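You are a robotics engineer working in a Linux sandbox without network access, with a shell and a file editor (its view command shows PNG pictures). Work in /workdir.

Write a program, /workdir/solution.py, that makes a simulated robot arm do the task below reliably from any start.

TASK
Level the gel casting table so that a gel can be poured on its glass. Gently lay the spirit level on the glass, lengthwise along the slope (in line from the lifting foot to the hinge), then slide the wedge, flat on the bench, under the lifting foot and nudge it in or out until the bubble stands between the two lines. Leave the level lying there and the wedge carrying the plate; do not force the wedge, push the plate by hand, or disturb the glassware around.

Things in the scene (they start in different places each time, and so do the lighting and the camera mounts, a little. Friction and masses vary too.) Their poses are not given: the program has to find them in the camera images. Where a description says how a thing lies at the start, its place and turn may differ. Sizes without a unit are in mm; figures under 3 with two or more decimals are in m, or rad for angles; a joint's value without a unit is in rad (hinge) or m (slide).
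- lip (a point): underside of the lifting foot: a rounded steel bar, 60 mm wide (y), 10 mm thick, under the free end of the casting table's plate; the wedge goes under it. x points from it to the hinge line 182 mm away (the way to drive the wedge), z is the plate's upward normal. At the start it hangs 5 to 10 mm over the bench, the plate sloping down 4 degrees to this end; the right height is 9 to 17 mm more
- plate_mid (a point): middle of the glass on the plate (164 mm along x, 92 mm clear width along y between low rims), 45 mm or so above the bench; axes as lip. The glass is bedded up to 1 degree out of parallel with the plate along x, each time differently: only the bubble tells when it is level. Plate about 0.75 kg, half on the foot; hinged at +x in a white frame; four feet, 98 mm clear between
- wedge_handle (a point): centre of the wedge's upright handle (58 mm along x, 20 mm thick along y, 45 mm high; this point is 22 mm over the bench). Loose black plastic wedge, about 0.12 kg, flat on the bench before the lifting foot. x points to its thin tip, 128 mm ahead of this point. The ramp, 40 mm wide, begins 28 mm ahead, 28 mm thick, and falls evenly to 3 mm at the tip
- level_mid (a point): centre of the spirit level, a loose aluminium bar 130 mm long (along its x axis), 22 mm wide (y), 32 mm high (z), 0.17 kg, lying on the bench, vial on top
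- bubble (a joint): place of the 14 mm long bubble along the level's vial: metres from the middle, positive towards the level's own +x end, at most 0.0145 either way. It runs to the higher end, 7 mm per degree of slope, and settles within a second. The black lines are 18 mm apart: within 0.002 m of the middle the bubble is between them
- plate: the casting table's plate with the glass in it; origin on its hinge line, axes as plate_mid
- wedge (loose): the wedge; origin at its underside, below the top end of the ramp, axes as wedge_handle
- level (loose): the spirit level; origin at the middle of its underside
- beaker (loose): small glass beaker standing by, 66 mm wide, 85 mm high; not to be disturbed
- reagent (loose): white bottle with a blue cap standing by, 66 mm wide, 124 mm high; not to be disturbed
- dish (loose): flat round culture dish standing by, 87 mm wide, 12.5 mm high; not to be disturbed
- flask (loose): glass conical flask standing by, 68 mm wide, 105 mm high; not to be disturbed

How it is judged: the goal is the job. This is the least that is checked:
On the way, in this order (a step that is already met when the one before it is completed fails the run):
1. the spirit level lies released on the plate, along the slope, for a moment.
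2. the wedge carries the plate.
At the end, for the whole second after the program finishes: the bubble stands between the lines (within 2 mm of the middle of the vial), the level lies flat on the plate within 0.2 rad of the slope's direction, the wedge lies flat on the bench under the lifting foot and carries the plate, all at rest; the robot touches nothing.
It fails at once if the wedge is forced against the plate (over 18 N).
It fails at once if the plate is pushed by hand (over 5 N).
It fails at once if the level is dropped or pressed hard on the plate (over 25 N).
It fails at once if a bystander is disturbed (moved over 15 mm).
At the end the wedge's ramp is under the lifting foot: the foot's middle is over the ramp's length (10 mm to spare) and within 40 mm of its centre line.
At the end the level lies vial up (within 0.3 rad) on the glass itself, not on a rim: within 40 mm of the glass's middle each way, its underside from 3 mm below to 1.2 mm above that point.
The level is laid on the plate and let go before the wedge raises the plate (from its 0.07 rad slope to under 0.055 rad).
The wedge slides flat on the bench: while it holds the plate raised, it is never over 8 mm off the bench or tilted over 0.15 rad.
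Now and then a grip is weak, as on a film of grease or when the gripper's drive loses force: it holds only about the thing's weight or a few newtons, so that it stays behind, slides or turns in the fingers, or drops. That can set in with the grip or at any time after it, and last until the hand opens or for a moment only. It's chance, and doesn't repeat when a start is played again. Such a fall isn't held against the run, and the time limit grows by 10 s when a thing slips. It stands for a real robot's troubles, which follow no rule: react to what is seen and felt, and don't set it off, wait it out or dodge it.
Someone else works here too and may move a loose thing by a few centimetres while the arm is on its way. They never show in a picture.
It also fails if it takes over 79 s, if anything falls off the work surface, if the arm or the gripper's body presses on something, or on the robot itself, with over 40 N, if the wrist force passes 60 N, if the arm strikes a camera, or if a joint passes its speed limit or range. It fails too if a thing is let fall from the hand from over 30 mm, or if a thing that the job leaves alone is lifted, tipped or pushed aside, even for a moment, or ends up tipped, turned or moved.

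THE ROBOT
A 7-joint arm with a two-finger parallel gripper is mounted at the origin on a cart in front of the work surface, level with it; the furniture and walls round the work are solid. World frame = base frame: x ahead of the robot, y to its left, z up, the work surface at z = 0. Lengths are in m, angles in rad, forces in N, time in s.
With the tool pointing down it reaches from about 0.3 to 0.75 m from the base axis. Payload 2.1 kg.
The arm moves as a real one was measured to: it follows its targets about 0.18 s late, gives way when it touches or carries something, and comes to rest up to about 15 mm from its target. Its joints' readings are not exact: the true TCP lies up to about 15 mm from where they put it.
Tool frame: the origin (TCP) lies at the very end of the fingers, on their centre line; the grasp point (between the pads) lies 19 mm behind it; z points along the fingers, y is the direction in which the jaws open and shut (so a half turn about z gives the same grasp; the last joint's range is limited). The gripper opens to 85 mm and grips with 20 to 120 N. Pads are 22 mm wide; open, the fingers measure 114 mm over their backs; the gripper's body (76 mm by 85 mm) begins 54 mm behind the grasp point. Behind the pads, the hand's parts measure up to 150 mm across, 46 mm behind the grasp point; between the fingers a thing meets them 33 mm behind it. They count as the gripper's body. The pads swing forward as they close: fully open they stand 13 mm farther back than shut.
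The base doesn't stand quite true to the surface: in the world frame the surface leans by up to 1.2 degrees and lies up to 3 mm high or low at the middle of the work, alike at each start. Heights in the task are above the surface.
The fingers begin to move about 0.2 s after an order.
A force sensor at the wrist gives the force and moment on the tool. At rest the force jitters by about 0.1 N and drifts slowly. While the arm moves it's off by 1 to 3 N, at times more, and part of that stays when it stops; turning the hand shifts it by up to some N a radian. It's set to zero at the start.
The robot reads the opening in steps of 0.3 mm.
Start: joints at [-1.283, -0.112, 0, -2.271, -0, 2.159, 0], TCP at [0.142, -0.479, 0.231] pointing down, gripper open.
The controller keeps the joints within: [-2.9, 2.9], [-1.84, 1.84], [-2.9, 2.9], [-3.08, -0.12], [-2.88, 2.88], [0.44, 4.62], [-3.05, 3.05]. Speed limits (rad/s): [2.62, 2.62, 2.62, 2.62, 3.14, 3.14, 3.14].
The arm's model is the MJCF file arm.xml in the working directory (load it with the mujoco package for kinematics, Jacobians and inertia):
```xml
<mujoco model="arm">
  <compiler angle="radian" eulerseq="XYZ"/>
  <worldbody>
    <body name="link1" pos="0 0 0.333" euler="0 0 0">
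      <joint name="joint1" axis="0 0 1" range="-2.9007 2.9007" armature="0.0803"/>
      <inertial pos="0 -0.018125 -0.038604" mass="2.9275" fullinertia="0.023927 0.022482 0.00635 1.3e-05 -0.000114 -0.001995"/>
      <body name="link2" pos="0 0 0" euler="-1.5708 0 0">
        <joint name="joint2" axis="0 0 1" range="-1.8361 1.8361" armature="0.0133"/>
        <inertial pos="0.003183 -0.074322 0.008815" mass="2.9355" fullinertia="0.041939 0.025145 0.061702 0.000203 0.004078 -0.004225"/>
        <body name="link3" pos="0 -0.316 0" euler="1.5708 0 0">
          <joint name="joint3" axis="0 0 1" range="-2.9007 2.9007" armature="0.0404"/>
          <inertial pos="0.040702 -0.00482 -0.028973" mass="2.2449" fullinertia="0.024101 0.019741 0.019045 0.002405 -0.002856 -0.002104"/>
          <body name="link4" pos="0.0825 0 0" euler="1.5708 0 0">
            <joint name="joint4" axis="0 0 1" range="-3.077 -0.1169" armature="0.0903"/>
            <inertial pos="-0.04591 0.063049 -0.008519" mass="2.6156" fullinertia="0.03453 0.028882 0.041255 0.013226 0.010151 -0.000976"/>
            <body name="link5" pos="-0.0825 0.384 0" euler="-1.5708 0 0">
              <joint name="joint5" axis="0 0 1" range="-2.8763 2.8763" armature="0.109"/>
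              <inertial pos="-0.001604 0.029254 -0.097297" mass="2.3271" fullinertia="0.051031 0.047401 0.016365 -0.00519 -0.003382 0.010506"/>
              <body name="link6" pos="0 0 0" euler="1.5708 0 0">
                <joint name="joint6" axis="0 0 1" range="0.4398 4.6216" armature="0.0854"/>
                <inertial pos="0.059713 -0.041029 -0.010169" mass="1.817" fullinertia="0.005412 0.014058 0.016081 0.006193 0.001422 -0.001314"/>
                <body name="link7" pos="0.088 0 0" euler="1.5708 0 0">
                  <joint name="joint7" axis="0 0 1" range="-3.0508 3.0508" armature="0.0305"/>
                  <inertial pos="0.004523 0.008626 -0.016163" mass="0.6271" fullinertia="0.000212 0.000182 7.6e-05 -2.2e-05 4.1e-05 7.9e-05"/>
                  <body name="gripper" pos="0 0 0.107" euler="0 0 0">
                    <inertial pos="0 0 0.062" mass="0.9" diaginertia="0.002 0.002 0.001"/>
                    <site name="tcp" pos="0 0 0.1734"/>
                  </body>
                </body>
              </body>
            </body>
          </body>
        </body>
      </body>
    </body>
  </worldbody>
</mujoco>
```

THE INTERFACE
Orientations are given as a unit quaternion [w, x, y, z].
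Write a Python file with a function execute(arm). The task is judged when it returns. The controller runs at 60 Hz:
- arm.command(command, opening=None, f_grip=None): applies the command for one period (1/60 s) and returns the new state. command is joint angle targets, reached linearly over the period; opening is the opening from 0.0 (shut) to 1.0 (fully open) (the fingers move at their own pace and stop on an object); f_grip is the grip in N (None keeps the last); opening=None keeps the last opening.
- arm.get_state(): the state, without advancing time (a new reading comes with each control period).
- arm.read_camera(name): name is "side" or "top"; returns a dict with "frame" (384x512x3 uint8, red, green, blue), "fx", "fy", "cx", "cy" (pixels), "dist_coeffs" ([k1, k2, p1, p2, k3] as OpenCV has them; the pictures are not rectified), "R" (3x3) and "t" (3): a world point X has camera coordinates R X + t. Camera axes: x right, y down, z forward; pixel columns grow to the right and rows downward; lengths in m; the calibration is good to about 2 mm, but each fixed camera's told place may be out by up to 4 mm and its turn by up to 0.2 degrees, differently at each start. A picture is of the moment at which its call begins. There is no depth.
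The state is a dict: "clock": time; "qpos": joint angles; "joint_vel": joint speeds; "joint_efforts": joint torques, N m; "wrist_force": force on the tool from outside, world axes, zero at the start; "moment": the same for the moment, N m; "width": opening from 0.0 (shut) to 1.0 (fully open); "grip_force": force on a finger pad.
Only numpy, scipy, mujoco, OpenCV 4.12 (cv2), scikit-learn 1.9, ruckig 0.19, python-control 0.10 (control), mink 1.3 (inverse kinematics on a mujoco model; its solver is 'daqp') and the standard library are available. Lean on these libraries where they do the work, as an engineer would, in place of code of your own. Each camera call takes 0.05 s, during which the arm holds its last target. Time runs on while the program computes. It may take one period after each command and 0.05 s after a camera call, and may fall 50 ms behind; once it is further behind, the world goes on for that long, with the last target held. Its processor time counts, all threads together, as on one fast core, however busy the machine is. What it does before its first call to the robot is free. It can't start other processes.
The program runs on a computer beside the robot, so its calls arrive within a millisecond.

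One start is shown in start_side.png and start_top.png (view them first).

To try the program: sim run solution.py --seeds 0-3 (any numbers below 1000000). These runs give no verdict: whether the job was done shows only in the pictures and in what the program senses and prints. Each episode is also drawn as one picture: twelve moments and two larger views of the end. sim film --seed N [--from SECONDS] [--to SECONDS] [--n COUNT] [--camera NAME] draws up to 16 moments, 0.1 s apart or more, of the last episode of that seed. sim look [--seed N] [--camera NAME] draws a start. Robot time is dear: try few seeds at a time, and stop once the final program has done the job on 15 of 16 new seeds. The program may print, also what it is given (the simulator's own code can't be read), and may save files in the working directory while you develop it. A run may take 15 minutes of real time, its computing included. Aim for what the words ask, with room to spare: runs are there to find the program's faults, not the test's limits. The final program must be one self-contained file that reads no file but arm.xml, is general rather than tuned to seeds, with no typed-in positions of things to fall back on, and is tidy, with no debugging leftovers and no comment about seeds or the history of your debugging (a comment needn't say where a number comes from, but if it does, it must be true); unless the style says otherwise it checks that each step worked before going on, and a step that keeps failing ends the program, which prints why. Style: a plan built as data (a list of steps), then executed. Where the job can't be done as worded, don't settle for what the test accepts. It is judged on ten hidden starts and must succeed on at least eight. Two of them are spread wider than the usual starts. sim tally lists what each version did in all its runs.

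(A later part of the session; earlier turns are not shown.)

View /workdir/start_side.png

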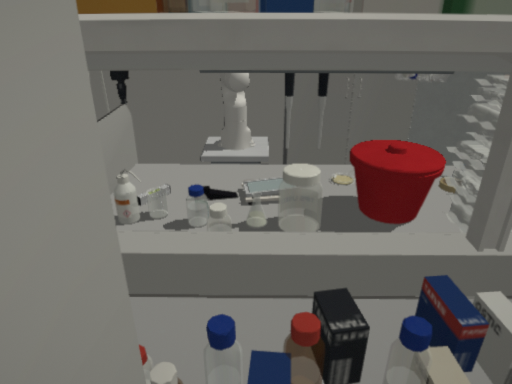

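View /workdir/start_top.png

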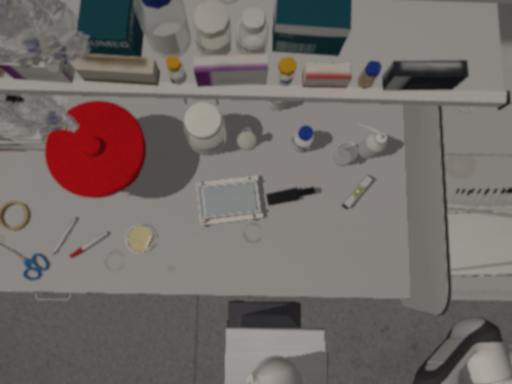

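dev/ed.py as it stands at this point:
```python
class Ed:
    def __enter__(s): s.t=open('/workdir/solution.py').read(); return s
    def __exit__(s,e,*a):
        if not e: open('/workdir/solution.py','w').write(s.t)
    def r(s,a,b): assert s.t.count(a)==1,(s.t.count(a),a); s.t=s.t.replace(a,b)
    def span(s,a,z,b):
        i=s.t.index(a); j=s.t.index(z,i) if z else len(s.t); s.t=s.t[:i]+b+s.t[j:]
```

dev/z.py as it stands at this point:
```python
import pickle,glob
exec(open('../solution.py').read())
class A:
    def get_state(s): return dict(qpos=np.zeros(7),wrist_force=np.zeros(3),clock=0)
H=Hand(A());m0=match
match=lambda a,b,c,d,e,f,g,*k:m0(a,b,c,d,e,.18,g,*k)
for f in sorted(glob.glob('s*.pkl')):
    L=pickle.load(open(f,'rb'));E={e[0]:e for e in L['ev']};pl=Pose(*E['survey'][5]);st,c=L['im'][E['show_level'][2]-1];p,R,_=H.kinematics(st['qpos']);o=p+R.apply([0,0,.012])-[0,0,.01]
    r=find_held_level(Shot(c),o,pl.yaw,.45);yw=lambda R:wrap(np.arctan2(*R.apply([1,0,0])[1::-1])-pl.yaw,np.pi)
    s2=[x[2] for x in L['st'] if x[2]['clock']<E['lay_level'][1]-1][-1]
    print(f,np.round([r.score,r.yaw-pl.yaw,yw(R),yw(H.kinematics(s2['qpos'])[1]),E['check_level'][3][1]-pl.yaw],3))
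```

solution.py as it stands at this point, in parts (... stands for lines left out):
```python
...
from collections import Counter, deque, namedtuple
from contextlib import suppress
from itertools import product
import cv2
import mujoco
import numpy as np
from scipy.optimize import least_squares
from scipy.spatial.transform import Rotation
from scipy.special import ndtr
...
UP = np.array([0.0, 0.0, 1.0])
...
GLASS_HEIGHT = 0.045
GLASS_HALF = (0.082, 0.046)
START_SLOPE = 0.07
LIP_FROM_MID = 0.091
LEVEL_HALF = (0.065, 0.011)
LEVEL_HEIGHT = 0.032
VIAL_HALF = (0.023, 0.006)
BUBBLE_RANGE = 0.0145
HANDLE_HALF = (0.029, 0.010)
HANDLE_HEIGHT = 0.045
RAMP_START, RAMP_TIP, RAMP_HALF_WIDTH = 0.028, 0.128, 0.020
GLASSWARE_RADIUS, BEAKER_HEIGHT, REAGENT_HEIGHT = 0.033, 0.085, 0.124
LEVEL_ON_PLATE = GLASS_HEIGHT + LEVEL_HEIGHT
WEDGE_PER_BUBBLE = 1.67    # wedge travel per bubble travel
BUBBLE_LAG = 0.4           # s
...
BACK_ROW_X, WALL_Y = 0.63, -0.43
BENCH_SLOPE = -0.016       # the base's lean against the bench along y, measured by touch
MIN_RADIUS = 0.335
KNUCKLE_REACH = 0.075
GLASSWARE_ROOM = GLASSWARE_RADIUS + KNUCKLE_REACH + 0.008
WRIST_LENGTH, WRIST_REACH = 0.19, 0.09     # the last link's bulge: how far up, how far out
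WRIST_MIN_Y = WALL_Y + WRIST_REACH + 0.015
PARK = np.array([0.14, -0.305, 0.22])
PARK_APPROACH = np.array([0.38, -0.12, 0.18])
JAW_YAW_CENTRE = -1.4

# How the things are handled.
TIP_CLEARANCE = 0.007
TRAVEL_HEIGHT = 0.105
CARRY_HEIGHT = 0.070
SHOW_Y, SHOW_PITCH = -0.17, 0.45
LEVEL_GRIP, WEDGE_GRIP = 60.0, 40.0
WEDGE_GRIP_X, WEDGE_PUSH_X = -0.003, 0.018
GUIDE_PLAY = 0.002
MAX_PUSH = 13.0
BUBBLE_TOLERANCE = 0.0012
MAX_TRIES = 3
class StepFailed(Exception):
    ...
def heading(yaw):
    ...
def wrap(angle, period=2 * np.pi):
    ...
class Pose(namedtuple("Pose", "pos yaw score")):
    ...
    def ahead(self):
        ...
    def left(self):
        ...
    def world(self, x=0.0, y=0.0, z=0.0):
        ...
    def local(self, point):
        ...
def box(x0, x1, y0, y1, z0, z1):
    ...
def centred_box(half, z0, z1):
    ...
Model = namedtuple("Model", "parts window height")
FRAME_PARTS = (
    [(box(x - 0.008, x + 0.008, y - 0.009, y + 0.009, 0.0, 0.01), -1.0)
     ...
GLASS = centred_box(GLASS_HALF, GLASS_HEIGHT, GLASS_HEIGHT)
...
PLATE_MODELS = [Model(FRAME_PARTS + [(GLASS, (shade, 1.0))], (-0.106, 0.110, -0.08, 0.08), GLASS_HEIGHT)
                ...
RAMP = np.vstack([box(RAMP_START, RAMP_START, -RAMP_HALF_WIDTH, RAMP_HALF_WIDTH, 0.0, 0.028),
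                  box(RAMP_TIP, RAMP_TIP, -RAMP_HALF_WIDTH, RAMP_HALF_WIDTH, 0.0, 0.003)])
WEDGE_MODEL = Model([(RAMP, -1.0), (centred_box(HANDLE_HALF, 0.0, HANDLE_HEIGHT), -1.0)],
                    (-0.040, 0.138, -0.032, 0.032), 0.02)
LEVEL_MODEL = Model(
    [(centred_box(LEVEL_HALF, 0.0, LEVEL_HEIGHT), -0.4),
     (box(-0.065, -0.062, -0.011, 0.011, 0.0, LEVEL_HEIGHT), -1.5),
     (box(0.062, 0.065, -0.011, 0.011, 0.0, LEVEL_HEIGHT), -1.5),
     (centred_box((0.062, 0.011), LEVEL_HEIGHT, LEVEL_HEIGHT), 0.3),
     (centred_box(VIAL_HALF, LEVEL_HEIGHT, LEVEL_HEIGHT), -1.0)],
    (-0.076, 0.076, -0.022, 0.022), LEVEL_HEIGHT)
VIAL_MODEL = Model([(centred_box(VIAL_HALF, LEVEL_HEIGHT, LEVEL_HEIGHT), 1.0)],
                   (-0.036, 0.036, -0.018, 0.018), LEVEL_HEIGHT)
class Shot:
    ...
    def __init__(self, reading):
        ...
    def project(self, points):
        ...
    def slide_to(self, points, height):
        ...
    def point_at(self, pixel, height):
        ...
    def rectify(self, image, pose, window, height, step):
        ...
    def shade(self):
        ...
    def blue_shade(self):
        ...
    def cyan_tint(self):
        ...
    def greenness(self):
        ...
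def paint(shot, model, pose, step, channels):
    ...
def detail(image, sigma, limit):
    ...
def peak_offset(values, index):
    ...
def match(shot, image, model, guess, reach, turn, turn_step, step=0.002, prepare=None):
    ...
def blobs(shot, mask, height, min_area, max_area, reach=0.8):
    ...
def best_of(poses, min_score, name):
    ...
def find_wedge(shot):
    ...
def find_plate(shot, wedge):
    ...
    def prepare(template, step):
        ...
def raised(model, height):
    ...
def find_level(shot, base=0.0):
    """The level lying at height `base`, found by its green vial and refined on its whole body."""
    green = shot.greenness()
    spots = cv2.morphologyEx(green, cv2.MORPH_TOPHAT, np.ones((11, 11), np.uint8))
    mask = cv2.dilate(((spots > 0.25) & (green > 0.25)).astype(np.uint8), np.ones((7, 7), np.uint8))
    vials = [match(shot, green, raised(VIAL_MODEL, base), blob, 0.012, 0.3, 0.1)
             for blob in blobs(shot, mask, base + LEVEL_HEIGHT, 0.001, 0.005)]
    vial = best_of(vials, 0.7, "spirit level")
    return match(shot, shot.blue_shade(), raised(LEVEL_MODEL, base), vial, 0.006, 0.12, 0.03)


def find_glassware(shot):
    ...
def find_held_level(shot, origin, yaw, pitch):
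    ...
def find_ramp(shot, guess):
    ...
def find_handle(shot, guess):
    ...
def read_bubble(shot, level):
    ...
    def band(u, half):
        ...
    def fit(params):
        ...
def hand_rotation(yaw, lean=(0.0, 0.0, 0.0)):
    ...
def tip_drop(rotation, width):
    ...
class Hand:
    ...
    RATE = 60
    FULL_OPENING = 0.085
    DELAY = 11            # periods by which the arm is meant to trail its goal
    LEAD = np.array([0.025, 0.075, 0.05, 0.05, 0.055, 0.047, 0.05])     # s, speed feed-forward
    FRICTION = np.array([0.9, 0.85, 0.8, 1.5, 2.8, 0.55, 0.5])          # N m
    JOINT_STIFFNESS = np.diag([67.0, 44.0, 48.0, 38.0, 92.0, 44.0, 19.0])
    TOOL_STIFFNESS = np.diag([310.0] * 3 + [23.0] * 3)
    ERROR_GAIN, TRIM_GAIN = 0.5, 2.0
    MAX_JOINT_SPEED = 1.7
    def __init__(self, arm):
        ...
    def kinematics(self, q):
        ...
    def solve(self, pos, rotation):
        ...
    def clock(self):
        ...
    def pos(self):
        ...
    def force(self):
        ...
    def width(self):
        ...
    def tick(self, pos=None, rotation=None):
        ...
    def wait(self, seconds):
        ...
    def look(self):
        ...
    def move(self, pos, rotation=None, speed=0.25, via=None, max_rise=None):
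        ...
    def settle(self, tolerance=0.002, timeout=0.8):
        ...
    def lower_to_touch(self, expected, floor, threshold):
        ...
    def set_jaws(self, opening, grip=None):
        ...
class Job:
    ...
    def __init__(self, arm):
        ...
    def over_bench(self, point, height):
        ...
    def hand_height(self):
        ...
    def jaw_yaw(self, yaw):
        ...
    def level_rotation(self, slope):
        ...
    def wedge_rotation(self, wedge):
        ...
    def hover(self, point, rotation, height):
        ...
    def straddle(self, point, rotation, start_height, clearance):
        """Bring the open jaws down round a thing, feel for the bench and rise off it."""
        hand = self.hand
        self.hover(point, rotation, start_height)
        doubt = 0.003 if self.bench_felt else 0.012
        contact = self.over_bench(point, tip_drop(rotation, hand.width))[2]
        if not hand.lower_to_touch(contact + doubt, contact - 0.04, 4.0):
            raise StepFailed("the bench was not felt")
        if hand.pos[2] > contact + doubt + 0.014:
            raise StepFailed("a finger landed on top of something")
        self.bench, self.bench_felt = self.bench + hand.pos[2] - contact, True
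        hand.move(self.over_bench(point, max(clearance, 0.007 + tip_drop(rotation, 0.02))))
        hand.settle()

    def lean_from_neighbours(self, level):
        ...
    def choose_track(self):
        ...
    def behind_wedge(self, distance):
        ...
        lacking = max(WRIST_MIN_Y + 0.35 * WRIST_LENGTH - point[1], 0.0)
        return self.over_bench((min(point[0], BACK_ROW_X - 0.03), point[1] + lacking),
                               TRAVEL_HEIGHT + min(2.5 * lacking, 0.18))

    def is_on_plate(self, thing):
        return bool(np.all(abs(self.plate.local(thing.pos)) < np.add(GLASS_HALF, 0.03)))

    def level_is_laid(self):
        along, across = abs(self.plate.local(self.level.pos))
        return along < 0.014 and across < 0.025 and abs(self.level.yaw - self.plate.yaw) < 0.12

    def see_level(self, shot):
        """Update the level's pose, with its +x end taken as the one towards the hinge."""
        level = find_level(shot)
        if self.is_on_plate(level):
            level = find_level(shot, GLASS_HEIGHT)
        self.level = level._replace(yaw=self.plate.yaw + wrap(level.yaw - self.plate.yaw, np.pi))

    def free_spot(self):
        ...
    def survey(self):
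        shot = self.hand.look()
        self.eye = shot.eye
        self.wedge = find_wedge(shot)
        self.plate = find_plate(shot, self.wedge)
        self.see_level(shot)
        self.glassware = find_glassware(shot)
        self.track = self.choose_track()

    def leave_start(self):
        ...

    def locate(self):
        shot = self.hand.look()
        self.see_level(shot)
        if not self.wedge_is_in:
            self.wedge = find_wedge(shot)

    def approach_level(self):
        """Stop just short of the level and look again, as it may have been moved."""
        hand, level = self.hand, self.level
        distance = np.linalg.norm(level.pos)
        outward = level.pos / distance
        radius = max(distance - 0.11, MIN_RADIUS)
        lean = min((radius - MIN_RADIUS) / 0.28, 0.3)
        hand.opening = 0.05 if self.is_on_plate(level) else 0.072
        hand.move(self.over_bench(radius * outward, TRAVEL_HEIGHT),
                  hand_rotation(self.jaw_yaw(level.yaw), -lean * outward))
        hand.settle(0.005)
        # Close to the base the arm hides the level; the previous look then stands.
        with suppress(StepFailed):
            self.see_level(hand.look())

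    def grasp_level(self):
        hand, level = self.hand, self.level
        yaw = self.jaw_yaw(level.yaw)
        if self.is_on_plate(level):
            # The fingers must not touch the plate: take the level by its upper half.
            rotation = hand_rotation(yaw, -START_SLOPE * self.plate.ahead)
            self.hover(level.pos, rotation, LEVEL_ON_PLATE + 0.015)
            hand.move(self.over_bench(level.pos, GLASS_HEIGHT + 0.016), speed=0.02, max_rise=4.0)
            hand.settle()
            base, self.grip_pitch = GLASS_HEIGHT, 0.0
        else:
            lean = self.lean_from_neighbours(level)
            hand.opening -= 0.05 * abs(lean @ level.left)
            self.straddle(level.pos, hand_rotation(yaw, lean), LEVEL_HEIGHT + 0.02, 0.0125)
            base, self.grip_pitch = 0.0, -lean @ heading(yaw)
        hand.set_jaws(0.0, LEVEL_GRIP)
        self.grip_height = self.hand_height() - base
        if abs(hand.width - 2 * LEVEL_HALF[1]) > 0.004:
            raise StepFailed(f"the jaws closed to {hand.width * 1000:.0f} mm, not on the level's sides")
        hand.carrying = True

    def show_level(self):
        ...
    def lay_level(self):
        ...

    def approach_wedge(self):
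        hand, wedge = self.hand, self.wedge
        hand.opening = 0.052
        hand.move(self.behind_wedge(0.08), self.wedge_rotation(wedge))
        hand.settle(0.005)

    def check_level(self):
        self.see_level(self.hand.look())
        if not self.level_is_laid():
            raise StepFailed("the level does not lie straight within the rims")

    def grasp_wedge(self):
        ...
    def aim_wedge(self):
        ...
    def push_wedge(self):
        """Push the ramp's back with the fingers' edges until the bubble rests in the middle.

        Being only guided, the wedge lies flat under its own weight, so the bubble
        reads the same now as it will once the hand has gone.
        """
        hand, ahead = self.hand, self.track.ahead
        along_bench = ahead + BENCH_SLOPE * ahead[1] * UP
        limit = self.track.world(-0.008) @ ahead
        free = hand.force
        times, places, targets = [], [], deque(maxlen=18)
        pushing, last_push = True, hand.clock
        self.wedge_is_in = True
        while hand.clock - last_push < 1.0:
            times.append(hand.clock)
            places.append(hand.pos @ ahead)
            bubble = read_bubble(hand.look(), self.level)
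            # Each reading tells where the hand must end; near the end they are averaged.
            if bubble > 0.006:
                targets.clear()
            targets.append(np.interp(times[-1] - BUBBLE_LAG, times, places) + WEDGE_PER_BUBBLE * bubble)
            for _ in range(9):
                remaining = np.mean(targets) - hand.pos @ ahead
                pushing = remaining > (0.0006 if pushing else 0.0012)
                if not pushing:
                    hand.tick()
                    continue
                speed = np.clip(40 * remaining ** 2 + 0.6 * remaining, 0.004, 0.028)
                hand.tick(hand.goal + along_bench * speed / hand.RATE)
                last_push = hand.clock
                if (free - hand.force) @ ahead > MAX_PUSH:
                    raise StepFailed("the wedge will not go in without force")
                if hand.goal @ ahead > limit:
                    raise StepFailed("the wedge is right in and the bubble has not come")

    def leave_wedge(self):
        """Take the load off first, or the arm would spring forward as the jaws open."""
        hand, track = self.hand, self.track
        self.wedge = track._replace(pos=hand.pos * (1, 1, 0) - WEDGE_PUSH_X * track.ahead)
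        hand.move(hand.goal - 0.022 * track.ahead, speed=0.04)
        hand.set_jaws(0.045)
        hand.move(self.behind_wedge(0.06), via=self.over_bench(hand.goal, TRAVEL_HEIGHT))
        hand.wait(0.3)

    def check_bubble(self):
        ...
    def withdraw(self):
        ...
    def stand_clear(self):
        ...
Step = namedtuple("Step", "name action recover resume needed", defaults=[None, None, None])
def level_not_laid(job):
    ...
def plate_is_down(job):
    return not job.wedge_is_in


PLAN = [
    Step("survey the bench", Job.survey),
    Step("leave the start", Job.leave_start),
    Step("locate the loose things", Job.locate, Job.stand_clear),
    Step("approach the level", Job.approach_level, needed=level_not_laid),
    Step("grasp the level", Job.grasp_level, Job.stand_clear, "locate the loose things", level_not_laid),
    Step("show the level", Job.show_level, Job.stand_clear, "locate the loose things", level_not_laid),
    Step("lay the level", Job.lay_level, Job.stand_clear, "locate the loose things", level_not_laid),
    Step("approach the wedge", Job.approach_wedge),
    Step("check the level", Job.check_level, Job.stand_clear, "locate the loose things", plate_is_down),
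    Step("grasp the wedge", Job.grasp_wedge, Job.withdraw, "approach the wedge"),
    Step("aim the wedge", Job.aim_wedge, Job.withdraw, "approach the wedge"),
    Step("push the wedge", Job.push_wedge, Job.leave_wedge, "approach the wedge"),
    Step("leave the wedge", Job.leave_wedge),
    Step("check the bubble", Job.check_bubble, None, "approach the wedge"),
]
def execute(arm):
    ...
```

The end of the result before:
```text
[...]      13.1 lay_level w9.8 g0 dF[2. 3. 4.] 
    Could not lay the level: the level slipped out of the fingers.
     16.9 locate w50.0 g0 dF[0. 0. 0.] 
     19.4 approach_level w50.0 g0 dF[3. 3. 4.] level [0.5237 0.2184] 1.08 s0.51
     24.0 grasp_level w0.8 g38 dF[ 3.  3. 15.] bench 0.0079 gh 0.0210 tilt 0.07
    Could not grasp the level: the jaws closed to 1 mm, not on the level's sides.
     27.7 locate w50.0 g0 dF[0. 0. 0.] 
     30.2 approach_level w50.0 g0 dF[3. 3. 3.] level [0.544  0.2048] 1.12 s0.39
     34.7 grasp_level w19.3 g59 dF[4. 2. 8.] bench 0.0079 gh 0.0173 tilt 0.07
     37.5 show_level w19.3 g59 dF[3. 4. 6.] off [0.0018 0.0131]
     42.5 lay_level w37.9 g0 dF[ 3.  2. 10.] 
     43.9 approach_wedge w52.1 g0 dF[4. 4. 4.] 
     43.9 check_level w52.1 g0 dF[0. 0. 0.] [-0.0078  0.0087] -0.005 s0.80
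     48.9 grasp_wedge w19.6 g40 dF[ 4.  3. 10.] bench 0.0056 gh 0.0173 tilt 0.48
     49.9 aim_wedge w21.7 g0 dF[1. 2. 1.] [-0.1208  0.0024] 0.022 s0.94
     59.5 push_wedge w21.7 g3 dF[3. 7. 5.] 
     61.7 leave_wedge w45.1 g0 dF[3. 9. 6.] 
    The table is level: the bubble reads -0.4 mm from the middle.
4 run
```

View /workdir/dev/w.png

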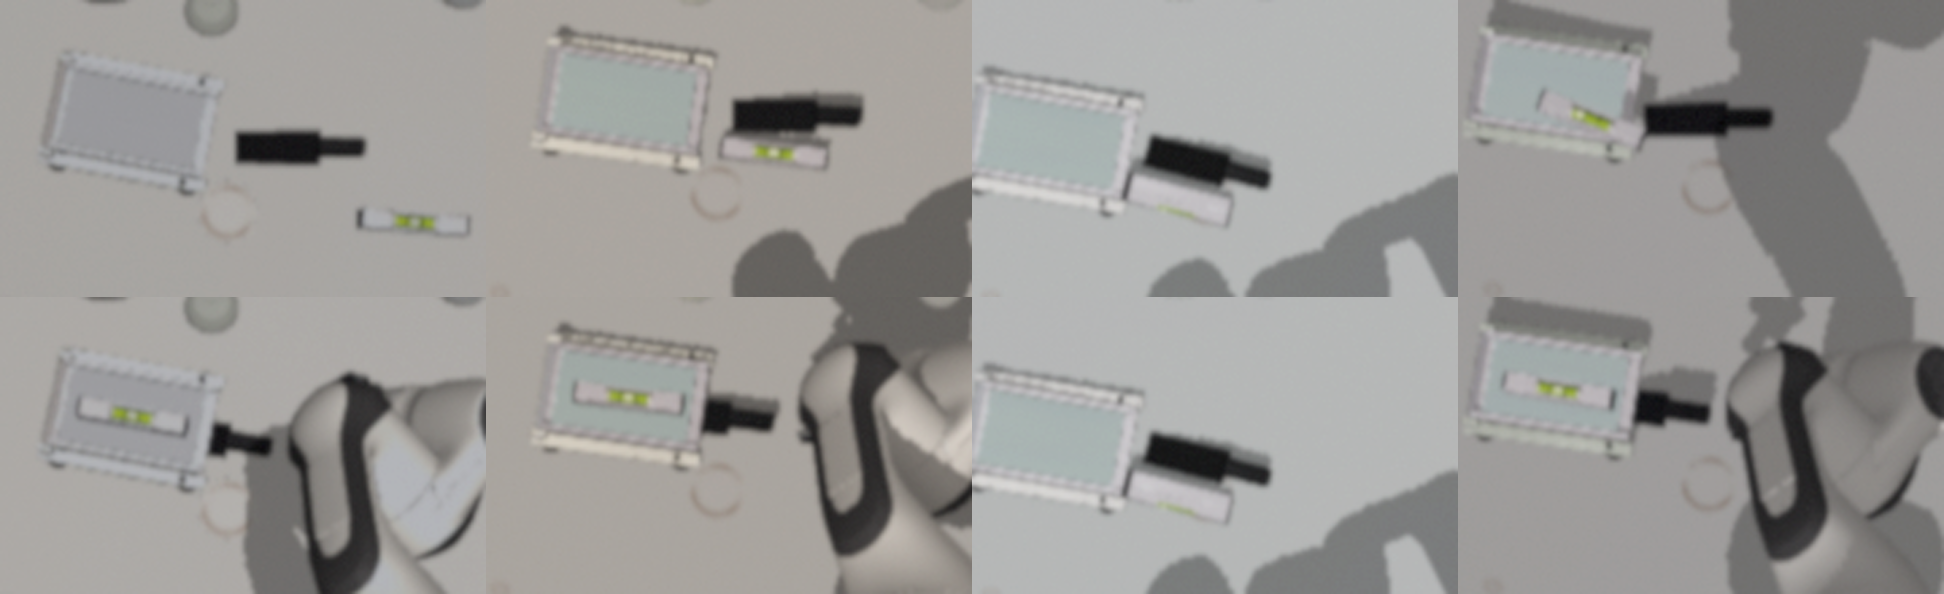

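```bash
cd /workdir/dev; cat > z.py <<'E'
import pickle,glob
exec(open('../solution.py').read())
np.set_printoptions(precision=3,suppress=True,linewidth=200)
class A:
    def get_state(s): return dict(qpos=np.zeros(7),wrist_force=np.zeros(3),clock=0)
H=Hand(A());D=[]
def ests(sh):
    l=find_level(sh);g=sh.greenness();v=match(sh,g,VIAL_MODEL,l,.006,.2,.05)
    a=match(sh,detail(sh.blue_shade(),2.2,.1),LEVEL_MODEL,v,.006,.12,.03,.002,lambda t,s:detail(t,.007/s,.4))
    b=match(sh,detail(sh.blue_shade(),1.5,.06),LEVEL_MODEL,v,.006,.12,.03,.002,lambda t,s:detail(t,.0048/s,.25))
    return np.array([x.yaw for x in(l,v,a,b)])
for f in sorted(glob.glob('s*.pkl')):
    L=pickle.load(open(f,'rb'));E={e[0]:e for e in L['ev'][::-1]};pl=Pose(*E['survey'][5])
    a=ests(Shot(L['im'][0][1]));b=ests(Shot(L['im'][E['approach_level'][2]-1][1]));m=a[2];D.append(wrap(b-a,np.pi));x=''
    if 'leave_wedge' in E:
        e=[e for e in L['ev'] if e[0]=='leave_wedge'][-1];h=find_handle(Shot(L['im'][-2][1]),Pose(*e[4]));x=pl.local(h.world(.028)),round(h.yaw-pl.yaw,2),round(h.score,2)
    print(f,wrap(a-m,np.pi),wrap(b-m,np.pi),round(E['check_level'][3][1]-pl.yaw,3) if 'check_level' in E else '',*x)
print(np.std(D,0),abs(np.array(D)).max(0))
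E
python3 z.py
```

```text
s0.pkl [-0.001 -0.     0.     0.001] [-0.013 -0.005 -0.006 -0.005] 0.008
s1.pkl [-0.     0.011  0.     0.003] [ 0.003  0.012 -0.005  0.002] 0.007 [-0.118  0.008] 0.03 0.93
s104.pkl [0.003 0.001 0.    0.003] [0.003 0.003 0.002 0.003] 0.025 [-0.118  0.011] 0.07 0.92
s108.pkl [0.001 0.003 0.    0.   ] [-0.008  0.     0.009  0.007] 0.02 [-0.122  0.004] 0.06 0.95
s12.pkl [-0.004  0.006  0.    -0.001] [-0.018  0.005 -0.009 -0.005] -0.013 [-0.112  0.005] 0.05 0.92
s2.pkl [ 0.005 -0.002  0.    -0.002] [ 0.003 -0.01  -0.005 -0.006] -0.001
s200.pkl [ 0.    -0.002  0.     0.   ] [ 0.012 -0.    -0.004 -0.003] 0.009 [-0.111  0.006] 0.01 0.89
s201.pkl [ 0.002 -0.003  0.     0.001] [ 0.014 -0.005  0.007  0.008] 0.006 [-0.105  0.005] 0.06 0.9
s202.pkl [ 0.008  0.006  0.    -0.001] [ 0.008  0.007  0.    -0.001] 0.001 [-0.126  0.015] -0.12 0.93
s203.pkl [-0.013 -0.011  0.    -0.001] [ 0.089 -0.011  0.006  0.001] 0.023 [-0.123  0.004] 0.04 0.94
s204.pkl [0.001 0.001 0.    0.001] [-0.053 -0.011 -0.021 -0.015] 
s205.pkl [ 0.033 -0.023  0.    -0.003] [-0.022 -0.033 -0.029 -0.024] -0.005 [-0.126  0.004] 0.0 0.92
s23.pkl [ 0.002 -0.02   0.     0.001] [-0.014 -0.038 -0.01  -0.005] 0.007 [-0.117  0.003] -0.01 0.93
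s312.pkl [-0.006  0.01   0.     0.002] [-0.114 -0.005 -0.021 -0.01 ] 0.111 [-0.115  0.006] 0.04 0.81
s323.pkl [-0.003 -0.009  0.    -0.   ] [ 0.005 -0.009 -0.007 -0.005] -0.008 [-0.105  0.003] 0.02 0.93
s328.pkl [0.004 0.006 0.    0.   ] [ 0.019 -0.018 -0.017  0.007] -0.007 [-0.107  0.018] -0.13 0.92
s333.pkl [ 0.009  0.003  0.    -0.   ] [ 0.01   0.007 -0.005 -0.007] -0.04 [-0.134  0.012] -0.04 0.96
s359.pkl [-0.003 -0.009  0.    -0.004] [-0.028  0.005 -0.023 -0.019] 0.062 [-0.121  0.002] 0.04 0.91
s362.pkl [ 0.011 -0.018  0.     0.001] [ 0.002 -0.015 -0.022 -0.016] 0.027 [-0.115  0.   ] 0.03 0.93
s394.pkl [ 0.003 -0.004  0.    -0.002] [0.006 0.005 0.01  0.009] -0.021 [-0.113  0.021] -0.2 0.93
s401.pkl [ 0.003 -0.002  0.     0.   ] [ 0.004 -0.003 -0.001  0.   ] -0.017 [-0.108  0.022] -0.17 0.96
s408.pkl [ 0.002  0.004  0.    -0.   ] [-0.01  -0.002 -0.001 -0.001] 0.006 [-0.112  0.006] 0.04 0.96
s86.pkl [ 0.003 -0.003  0.    -0.002] [ 0.003 -0.004  0.002 -0.002] 0.015 [-0.108  0.014] 0.06 0.97
[0.035 0.008 0.011 0.008] [0.108 0.024 0.029 0.021]
```

```bash
cd /workdir/dev; python3 - <<'E'
from ed import Ed
with Ed() as e:
    e.r("    return match(shot, shot.blue_shade(), raised(LEVEL_MODEL, base), vial, 0.006, 0.12, 0.03)","    return match(shot, detail(shot.blue_shade(), 1.5, 0.06), raised(LEVEL_MODEL, base), vial,\n                 0.006, 0.06, 0.03, prepare=lambda template, step: detail(template, 0.0048 / step, 0.25))")
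    e.span("        if hand.pos[2] > contact + doubt + 0.014:","        hand.settle()\n\n    def lean_from",'''        early = hand.pos[2] - contact
        if early > doubt + 0.017:
            raise StepFailed("a finger landed on top of something")
        if self.bench_felt and early > 0.008:
            # Not the bench but something low, such as the wedge's ramp: grip just above it.
            height = early + 0.002 + tip_drop(rotation, 0.02)
        else:
            self.bench, self.bench_felt = self.bench + early, True
            height = max(clearance, 0.007 + tip_drop(rotation, 0.02))
        hand.move(self.over_bench(point, height))
''')
    e.r('''        self.see_level(shot)
        bubble = read_bubble(shot, self.level)
''','''        self.see_level(shot)
        if not self.level_is_laid(slack=1.3):
            raise StepFailed("the level has shifted on the glass")
        bubble = read_bubble(shot, self.level)
''')
    e.span("    def level_is_laid","    def see_level",'''    def level_is_laid(self, slack=1.0):
        errors = np.append(self.plate.local(self.level.pos), self.level.yaw - self.plate.yaw)
        return bool(np.all(abs(errors) < slack * np.array([0.014, 0.025, 0.12])))

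''')
    e.r("self.track.world(-0.008) @ ahead","self.track.world(-0.003) @ ahead")
    e.r("TIP_CLEARANCE = 0.007\n","")
E
cd ..; python3 -m pyflakes solution.py; awk 'length>110' solution.py; sed -n 1,62p solution.py; sed -n '/-- the job/,$p' solution.py
```

```text
"""Level the gel casting table.

The spirit level is laid on the glass, then the wedge is slid under the lifting
foot until the top camera sees the bubble between the lines.  The job is the
list PLAN at the end of this file; execute() runs it step by step.
"""
from collections import Counter, deque, namedtuple
from contextlib import suppress
from itertools import product

import cv2
import mujoco
import numpy as np
from scipy.optimize import least_squares
from scipy.spatial.transform import Rotation
from scipy.special import ndtr

cv2.setNumThreads(1)

UP = np.array([0.0, 0.0, 1.0])

# Sizes of the things (m, rad).
GLASS_HEIGHT = 0.045
GLASS_HALF = (0.082, 0.046)
START_SLOPE = 0.07
LIP_FROM_MID = 0.091
LEVEL_HALF = (0.065, 0.011)
LEVEL_HEIGHT = 0.032
VIAL_HALF = (0.023, 0.006)
BUBBLE_RANGE = 0.0145
HANDLE_HALF = (0.029, 0.010)
HANDLE_HEIGHT = 0.045
RAMP_START, RAMP_TIP, RAMP_HALF_WIDTH = 0.028, 0.128, 0.020
GLASSWARE_RADIUS, BEAKER_HEIGHT, REAGENT_HEIGHT = 0.033, 0.085, 0.124
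LEVEL_ON_PLATE = GLASS_HEIGHT + LEVEL_HEIGHT
WEDGE_PER_BUBBLE = 1.67    # wedge travel per bubble travel
BUBBLE_LAG = 0.4           # s

# The arm's room: glassware stands along the back of the bench and a low wall on its right.
BACK_ROW_X, WALL_Y = 0.63, -0.43
BENCH_SLOPE = -0.016       # the base's lean against the bench along y, measured by touch
MIN_RADIUS = 0.335
KNUCKLE_REACH = 0.075
GLASSWARE_ROOM = GLASSWARE_RADIUS + KNUCKLE_REACH + 0.008
WRIST_LENGTH, WRIST_REACH = 0.19, 0.09     # the last link's bulge: how far up, how far out
WRIST_MIN_Y = WALL_Y + WRIST_REACH + 0.015
PARK = np.array([0.14, -0.305, 0.22])
PARK_APPROACH = np.array([0.38, -0.12, 0.18])
JAW_YAW_CENTRE = -1.4

# How the things are handled.
TRAVEL_HEIGHT = 0.105
CARRY_HEIGHT = 0.070
SHOW_Y, SHOW_PITCH = -0.17, 0.45
LEVEL_GRIP, WEDGE_GRIP = 60.0, 40.0
WEDGE_GRIP_X, WEDGE_PUSH_X = -0.003, 0.018
GUIDE_PLAY = 0.002
MAX_PUSH = 13.0
BUBBLE_TOLERANCE = 0.0012
MAX_TRIES = 3


# ---------------------------------------------------------------- the job

class Job:
    """The steps of the job, and what has been learnt of the scene so far."""

    def __init__(self, arm):
        self.hand = Hand(arm)
        self.level = self.wedge = self.plate = self.eye = None
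        self.glassware = []
        self.track = None              # the wedge's line, with its origin at the lifting foot
        self.bench = 0.0               # bench height at y = 0, as the arm's joints tell it
        self.bench_felt = False
        self.grip_height = 0.0         # TCP over the held level's underside
        self.grip_pitch = 0.0          # hand's lean along the held level, towards the hinge
        self.offset = np.zeros(3)      # camera's place of the held thing minus the joints'
        self.aim_error = 0.0           # sideways miss of the wedge's tip, to be aimed off
        self.handle_width = 0.0
        self.wedge_is_in = False

    # Helpers

    def over_bench(self, point, height):
        return np.append(point[:2], self.bench + BENCH_SLOPE * point[1] + height)

    def hand_height(self):
        pos = self.hand.pos
        return pos[2] - self.over_bench(pos, 0.0)[2]

    def jaw_yaw(self, yaw):
        """Of the two ways to hold a bar, the one that keeps joint 7 in range all through."""
        return JAW_YAW_CENTRE + wrap(yaw - JAW_YAW_CENTRE, np.pi)

    def level_rotation(self, slope):
        """Hand's turn that holds the level along the plate, rising to the hinge by `slope`."""
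        return hand_rotation(self.jaw_yaw(self.plate.yaw), (self.grip_pitch - slope) * self.plate.ahead)

    def wedge_rotation(self, wedge):
        """Lean back from the wedge's tip, so that the arm leaves ramp and vial in view."""
        sight = (wedge.pos - self.eye) @ wedge.ahead / self.eye[2]
        lean = min(np.clip(0.53 + sight, 0.3, 0.6), (wedge.pos[1] - WRIST_MIN_Y) / WRIST_LENGTH)
        return hand_rotation(self.jaw_yaw(wedge.yaw), -lean * wedge.ahead)

    def hover(self, point, rotation, height):
        """Bring the fingertips to a height over a point, arriving from above."""
        hand = self.hand
        above = self.over_bench(point, height + tip_drop(rotation, hand.opening))
        hand.move(above, rotation, via=np.append(above[:2], max(above[2], hand.goal[2])))
        hand.settle(0.003)

    def straddle(self, point, rotation, start_height, clearance):
        """Bring the open jaws down round a thing, feel for the bench and rise off it."""
        hand = self.hand
        self.hover(point, rotation, start_height)
        doubt = 0.003 if self.bench_felt else 0.012
        contact = self.over_bench(point, tip_drop(rotation, hand.width))[2]
        if not hand.lower_to_touch(contact + doubt, contact - 0.04, 4.0):
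            raise StepFailed("the bench was not felt")
        early = hand.pos[2] - contact
        if early > doubt + 0.017:
            raise StepFailed("a finger landed on top of something")
        if self.bench_felt and early > 0.008:
            # Not the bench but something low, such as the wedge's ramp: grip just above it.
            height = early + 0.002 + tip_drop(rotation, 0.02)
        else:
            self.bench, self.bench_felt = self.bench + early, True
            height = max(clearance, 0.007 + tip_drop(rotation, 0.02))
        hand.move(self.over_bench(point, height))
        hand.settle()

    def lean_from_neighbours(self, level):
        """Lean for the hand that keeps it off the wall, the glassware and the wedge."""
        neighbours = [(place, GLASSWARE_RADIUS) for place in self.glassware]
        neighbours += [(self.wedge.world(x), -0.015) for x in (-HANDLE_HALF[0], HANDLE_HALF[0])]
        lean = np.zeros(3)
        for side in (level.left, -level.left):
            knuckle = level.pos + KNUCKLE_REACH * side
            overlaps = [0.0, (WALL_Y + 0.03 - knuckle[1]) * max(-side[1], 0.0),
                        (knuckle[0] - BACK_ROW_X) * max(side[0], 0.0)]
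            for place, radius in neighbours:
                across = (place - level.pos) @ side
                if across > 0.03 and abs(level.local(place)[0]) < radius + 0.045:
                    overlaps.append(KNUCKLE_REACH + radius + 0.025 - across)
            lean -= side * min(max(overlaps) / 0.12, 0.35)
        lean[1] = max(lean[1], min((WRIST_MIN_Y - level.pos[1]) / WRIST_LENGTH, 0.35))
        return lean

    def choose_track(self):
        """Line for the wedge: the plate's own, or as near to it as the glassware leaves room."""
        best = np.inf, None
        for shift, skew in product(np.linspace(-0.015, 0.015, 7), np.linspace(-0.2, 0.2, 9)):
            track = Pose(self.plate.world(-LIP_FROM_MID, shift), self.plate.yaw + skew, 0.0)
            cost = 4 * shift ** 2 + 0.04 * skew ** 2
            for x, y in map(track.local, self.glassware):
                distance = np.hypot(x - np.clip(x, -0.20, -0.04), y)
                cost += max(GLASSWARE_ROOM - distance, 0.0)
            if cost < best[0]:
                best = cost, track
        return best[1]

    def behind_wedge(self, distance):
        """Where the hand waits while the camera looks at the wedge and the plate."""
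        point = self.wedge.world(-distance)
        # Where the wall leaves no room to stand back, rising clears the line of sight instead.
        lacking = max(WRIST_MIN_Y + 0.35 * WRIST_LENGTH - point[1], 0.0)
        return self.over_bench((min(point[0], BACK_ROW_X - 0.03), point[1] + lacking),
                               TRAVEL_HEIGHT + min(2.5 * lacking, 0.18))

    def is_on_plate(self, thing):
        return bool(np.all(abs(self.plate.local(thing.pos)) < np.add(GLASS_HALF, 0.03)))

    def level_is_laid(self, slack=1.0):
        errors = np.append(self.plate.local(self.level.pos), self.level.yaw - self.plate.yaw)
        return bool(np.all(abs(errors) < slack * np.array([0.014, 0.025, 0.12])))

    def see_level(self, shot):
        """Update the level's pose, with its +x end taken as the one towards the hinge."""
        level = find_level(shot)
        if self.is_on_plate(level):
            level = find_level(shot, GLASS_HEIGHT)
        self.level = level._replace(yaw=self.plate.yaw + wrap(level.yaw - self.plate.yaw, np.pi))

    def free_spot(self):
        """A place on the bench behind the wedge and to the side of it."""
        side = -1 if self.wedge.pos[0] > 0.47 else 1
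        return np.array([min(self.wedge.pos[0] + 0.09 * side, 0.54), SHOW_Y, 0.0])

    # Steps

    def survey(self):
        shot = self.hand.look()
        self.eye = shot.eye
        self.wedge = find_wedge(shot)
        self.plate = find_plate(shot, self.wedge)
        self.see_level(shot)
        self.glassware = find_glassware(shot)
        self.track = self.choose_track()

    def leave_start(self):
        """Up and inwards, round the end of the side wall."""
        hand = self.hand
        yaw = min(self.jaw_yaw(self.level.yaw), -0.5)
        hand.move(hand.goal + (-0.02, 0.08, 0.10))
        hand.move(PARK, hand_rotation(max(yaw, -2.3)))

    def locate(self):
        shot = self.hand.look()
        self.see_level(shot)
        if not self.wedge_is_in:
            self.wedge = find_wedge(shot)

    def approach_level(self):
        """Stop just short of the level and look again, as it may have been moved."""
        hand, level = self.hand, self.level
        distance = np.linalg.norm(level.pos)
        outward = level.pos / distance
        radius = max(distance - 0.11, MIN_RADIUS)
        lean = min((radius - MIN_RADIUS) / 0.28, 0.3)
        hand.opening = 0.05 if self.is_on_plate(level) else 0.072
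        hand.move(self.over_bench(radius * outward, TRAVEL_HEIGHT),
                  hand_rotation(self.jaw_yaw(level.yaw), -lean * outward))
        hand.settle(0.005)
        # Close to the base the arm hides the level; the previous look then stands.
        with suppress(StepFailed):
            self.see_level(hand.look())

    def grasp_level(self):
        hand, level = self.hand, self.level
        yaw = self.jaw_yaw(level.yaw)
        if self.is_on_plate(level):
            # The fingers must not touch the plate: take the level by its upper half.
            rotation = hand_rotation(yaw, -START_SLOPE * self.plate.ahead)
            self.hover(level.pos, rotation, LEVEL_ON_PLATE + 0.015)
            hand.move(self.over_bench(level.pos, GLASS_HEIGHT + 0.016), speed=0.02, max_rise=4.0)
            hand.settle()
            base, self.grip_pitch = GLASS_HEIGHT, 0.0
        else:
            lean = self.lean_from_neighbours(level)
            hand.opening -= 0.05 * abs(lean @ level.left)
            self.straddle(level.pos, hand_rotation(yaw, lean), LEVEL_HEIGHT + 0.02, 0.0125)
            base, self.grip_pitch = 0.0, -lean @ heading(yaw)
        hand.set_jaws(0.0, LEVEL_GRIP)
        self.grip_height = self.hand_height() - base
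        if abs(hand.width - 2 * LEVEL_HALF[1]) > 0.004:
            raise StepFailed(f"the jaws closed to {hand.width * 1000:.0f} mm, not on the level's sides")
        hand.carrying = True

    def show_level(self):
        """Tip the level's end into the camera's view, to learn where it truly is."""
        hand, plate = self.hand, self.plate
        spot = self.over_bench(self.free_spot(), CARRY_HEIGHT + self.grip_height)
        raised = np.append(hand.goal[:2], spot[2])
        hand.move(raised + 0.4 * (spot - raised), via=raised)
        hand.move(spot, hand_rotation(self.jaw_yaw(plate.yaw), -SHOW_PITCH * plate.ahead))
        hand.settle()
        pitch = SHOW_PITCH + self.grip_pitch
        origin = (np.append(hand.pos[:2], self.hand_height())
                  + self.grip_height * (np.sin(pitch) * plate.ahead - np.cos(pitch) * UP))
        seen = find_held_level(hand.look(), origin, plate.yaw, pitch)
        self.offset = seen.pos - origin * (1, 1, 0)

    def lay_level(self):
        hand, plate = self.hand, self.plate
        rest = self.over_bench(plate.pos - self.offset, GLASS_HEIGHT + self.grip_height)
        hand.move(rest + (CARRY_HEIGHT - GLASS_HEIGHT) * UP, self.level_rotation(START_SLOPE), speed=0.2)
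        hand.settle()
        # A level sliding in the fingers may not be felt: they stop short of the glass in any case.
        floor = rest[2] - self.grip_height + tip_drop(hand.rotation, hand.width) + 0.005
        hand.lower_to_touch(rest[2] + 0.005, floor, 2.5)
        hand.carrying = False
        hand.set_jaws(0.038)
        hand.move(self.over_bench(hand.goal, TRAVEL_HEIGHT))

    def approach_wedge(self):
        hand, wedge = self.hand, self.wedge
        hand.opening = 0.052
        hand.move(self.behind_wedge(0.08), self.wedge_rotation(wedge))
        hand.settle(0.005)

    def check_level(self):
        self.see_level(self.hand.look())
        if not self.level_is_laid():
            raise StepFailed("the level does not lie straight within the rims")

    def grasp_wedge(self):
        hand, shot = self.hand, self.hand.look()
        wedge = self.wedge = find_handle(shot, self.wedge) if self.wedge_is_in else find_wedge(shot)
        # Beside glassware the jaws come down off centre, and draw the handle over as they close.
        shifts = [-np.sign(y) * np.clip(GLASSWARE_ROOM - abs(y), 0.0, 0.024)
                  for x, y in map(wedge.local, self.glassware) if abs(x + 0.025) < 0.06]
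        shift = max(shifts, key=abs, default=0.0)
        hand.opening = max(hand.opening, 0.037 + 2 * abs(shift))
        self.straddle(wedge.world(WEDGE_GRIP_X, shift), self.wedge_rotation(wedge),
                      HANDLE_HEIGHT + 0.012, 0.01)
        hand.set_jaws(0.0, WEDGE_GRIP)
        self.handle_width = hand.width
        if abs(hand.width - 2 * HANDLE_HALF[1]) > 0.004:
            raise StepFailed(f"the jaws closed to {hand.width * 1000:.0f} mm, not on the wedge's handle")

    def aim_wedge(self):
        """Slide the wedge to where the push starts, and slacken the jaws into a guide."""
        hand, track = self.hand, self.track
        bubble = read_bubble(hand.look(), self.level)
        if self.wedge_is_in and bubble < 0.8 * BUBBLE_RANGE:
            hand.move(hand.goal + min(WEDGE_PER_BUBBLE * bubble - 0.018, 0.0) * track.ahead, speed=0.02)
            hand.settle()
            hand.set_jaws(self.handle_width + GUIDE_PLAY)
            return
        aim = track._replace(pos=track.world(-0.025 - RAMP_TIP))
        goal = self.over_bench(aim.world(WEDGE_GRIP_X, -self.aim_error), self.hand_height() + 0.001)
        hand.move(goal, self.wedge_rotation(aim), speed=0.05)
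        hand.settle()
        hand.set_jaws(self.handle_width + GUIDE_PLAY)
        self.wedge, self.wedge_is_in = find_ramp(hand.look(), aim), False
        miss = track.local(self.wedge.world(RAMP_TIP))[1]
        if abs(miss) > 0.012 or abs(wrap(self.wedge.yaw - track.yaw)) > 0.15:
            self.aim_error += np.clip(miss, -0.007, 0.007)
            raise StepFailed("the wedge does not point at the lifting foot")

    def push_wedge(self):
        """Push the ramp's back with the fingers' edges until the bubble rests in the middle.

        Being only guided, the wedge lies flat under its own weight, so the bubble
        reads the same now as it will once the hand has gone.
        """
        hand, ahead = self.hand, self.track.ahead
        along_bench = ahead + BENCH_SLOPE * ahead[1] * UP
        limit = self.track.world(-0.003) @ ahead
        free = hand.force
        times, places, targets = [], [], deque(maxlen=18)
        pushing, last_push = True, hand.clock
        self.wedge_is_in = True
        while hand.clock - last_push < 1.0:
            times.append(hand.clock)
            places.append(hand.pos @ ahead)
            bubble = read_bubble(hand.look(), self.level)
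            # Each reading tells where the hand must end; near the end they are averaged.
            if bubble > 0.006:
                targets.clear()
            targets.append(np.interp(times[-1] - BUBBLE_LAG, times, places) + WEDGE_PER_BUBBLE * bubble)
            for _ in range(9):
                remaining = np.mean(targets) - hand.pos @ ahead
                pushing = remaining > (0.0006 if pushing else 0.0012)
                if not pushing:
                    hand.tick()
                    continue
                speed = np.clip(40 * remaining ** 2 + 0.6 * remaining, 0.004, 0.028)
                hand.tick(hand.goal + along_bench * speed / hand.RATE)
                last_push = hand.clock
                if (free - hand.force) @ ahead > MAX_PUSH:
                    raise StepFailed("the wedge will not go in without force")
                if hand.goal @ ahead > limit:
                    raise StepFailed("the wedge is right in and the bubble has not come")

    def leave_wedge(self):
        """Take the load off first, or the arm would spring forward as the jaws open."""
        hand, track = self.hand, self.track
        self.wedge = track._replace(pos=hand.pos * (1, 1, 0) - WEDGE_PUSH_X * track.ahead)
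        hand.move(hand.goal - 0.022 * track.ahead, speed=0.04)
        hand.set_jaws(0.045)
        hand.move(self.behind_wedge(0.06), via=self.over_bench(hand.goal, TRAVEL_HEIGHT))
        hand.wait(0.3)

    def check_bubble(self):
        shot = self.hand.look()
        self.see_level(shot)
        if not self.level_is_laid(slack=1.3):
            raise StepFailed("the level has shifted on the glass")
        bubble = read_bubble(shot, self.level)
        if abs(bubble) > BUBBLE_TOLERANCE:
            raise StepFailed(f"the bubble is {bubble * 1000:+.1f} mm from the middle")
        print(f"The table is level: the bubble reads {bubble * 1000:+.1f} mm from the middle.")

    # Ways back from a failed step

    def withdraw(self):
        """Set down what is still held, open the jaws and rise."""
        hand = self.hand
        if hand.carrying:
            hand.carrying = False
            hand.move(hand.goal, self.level_rotation(0.0))
            hand.settle()
            hand.lower_to_touch(hand.goal[2], self.over_bench(hand.goal, 0.0)[2], 2.5)
        hand.set_jaws(max(hand.opening, 0.05))
        hand.move(self.over_bench(hand.goal, TRAVEL_HEIGHT + 0.02))

    def stand_clear(self):
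        self.withdraw()
        self.hand.move(PARK, hand_rotation(JAW_YAW_CENTRE), speed=0.3, via=PARK_APPROACH)
        self.hand.settle(0.005)


# `needed` says whether a step is still to be done.  After a failure `recover`
# is run and the plan is taken up again at the step named by `resume`.
Step = namedtuple("Step", "name action recover resume needed", defaults=[None, None, None])


def level_not_laid(job):
    return not job.wedge_is_in and not job.level_is_laid()


def plate_is_down(job):
    return not job.wedge_is_in


PLAN = [
    Step("survey the bench", Job.survey),
    Step("leave the start", Job.leave_start),
    Step("locate the loose things", Job.locate, Job.stand_clear),
    Step("approach the level", Job.approach_level, needed=level_not_laid),
    Step("grasp the level", Job.grasp_level, Job.stand_clear, "locate the loose things", level_not_laid),
    Step("show the level", Job.show_level, Job.stand_clear, "locate the loose things", level_not_laid),
    Step("lay the level", Job.lay_level, Job.stand_clear, "locate the loose things", level_not_laid),
    Step("approach the wedge", Job.approach_wedge),
    Step("check the level", Job.check_level, Job.stand_clear, "locate the loose things", plate_is_down),
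    Step("grasp the wedge", Job.grasp_wedge, Job.withdraw, "approach the wedge"),
    Step("aim the wedge", Job.aim_wedge, Job.withdraw, "approach the wedge"),
    Step("push the wedge", Job.push_wedge, Job.leave_wedge, "approach the wedge"),
    Step("leave the wedge", Job.leave_wedge),
    Step("check the bubble", Job.check_bubble, None, "approach the wedge"),
]


def execute(arm):
    job = Job(arm)
    names = [step.name for step in PLAN]
    failures = Counter()
    index = 0
    while index < len(PLAN):
        step = PLAN[index]
        try:
            if step.needed is None or step.needed(job):
                step.action(job)
            index += 1
        except StepFailed as reason:
            failures[step.name] += 1
            print(f"Could not {step.name}: {reason}.")
            if step.recover:
                step.recover(job)
            if failures[step.name] == MAX_TRIES:
                print(f"Giving up: failed {MAX_TRIES} times to {step.name}.")
                return
            index = names.index(step.resume or step.name)
```

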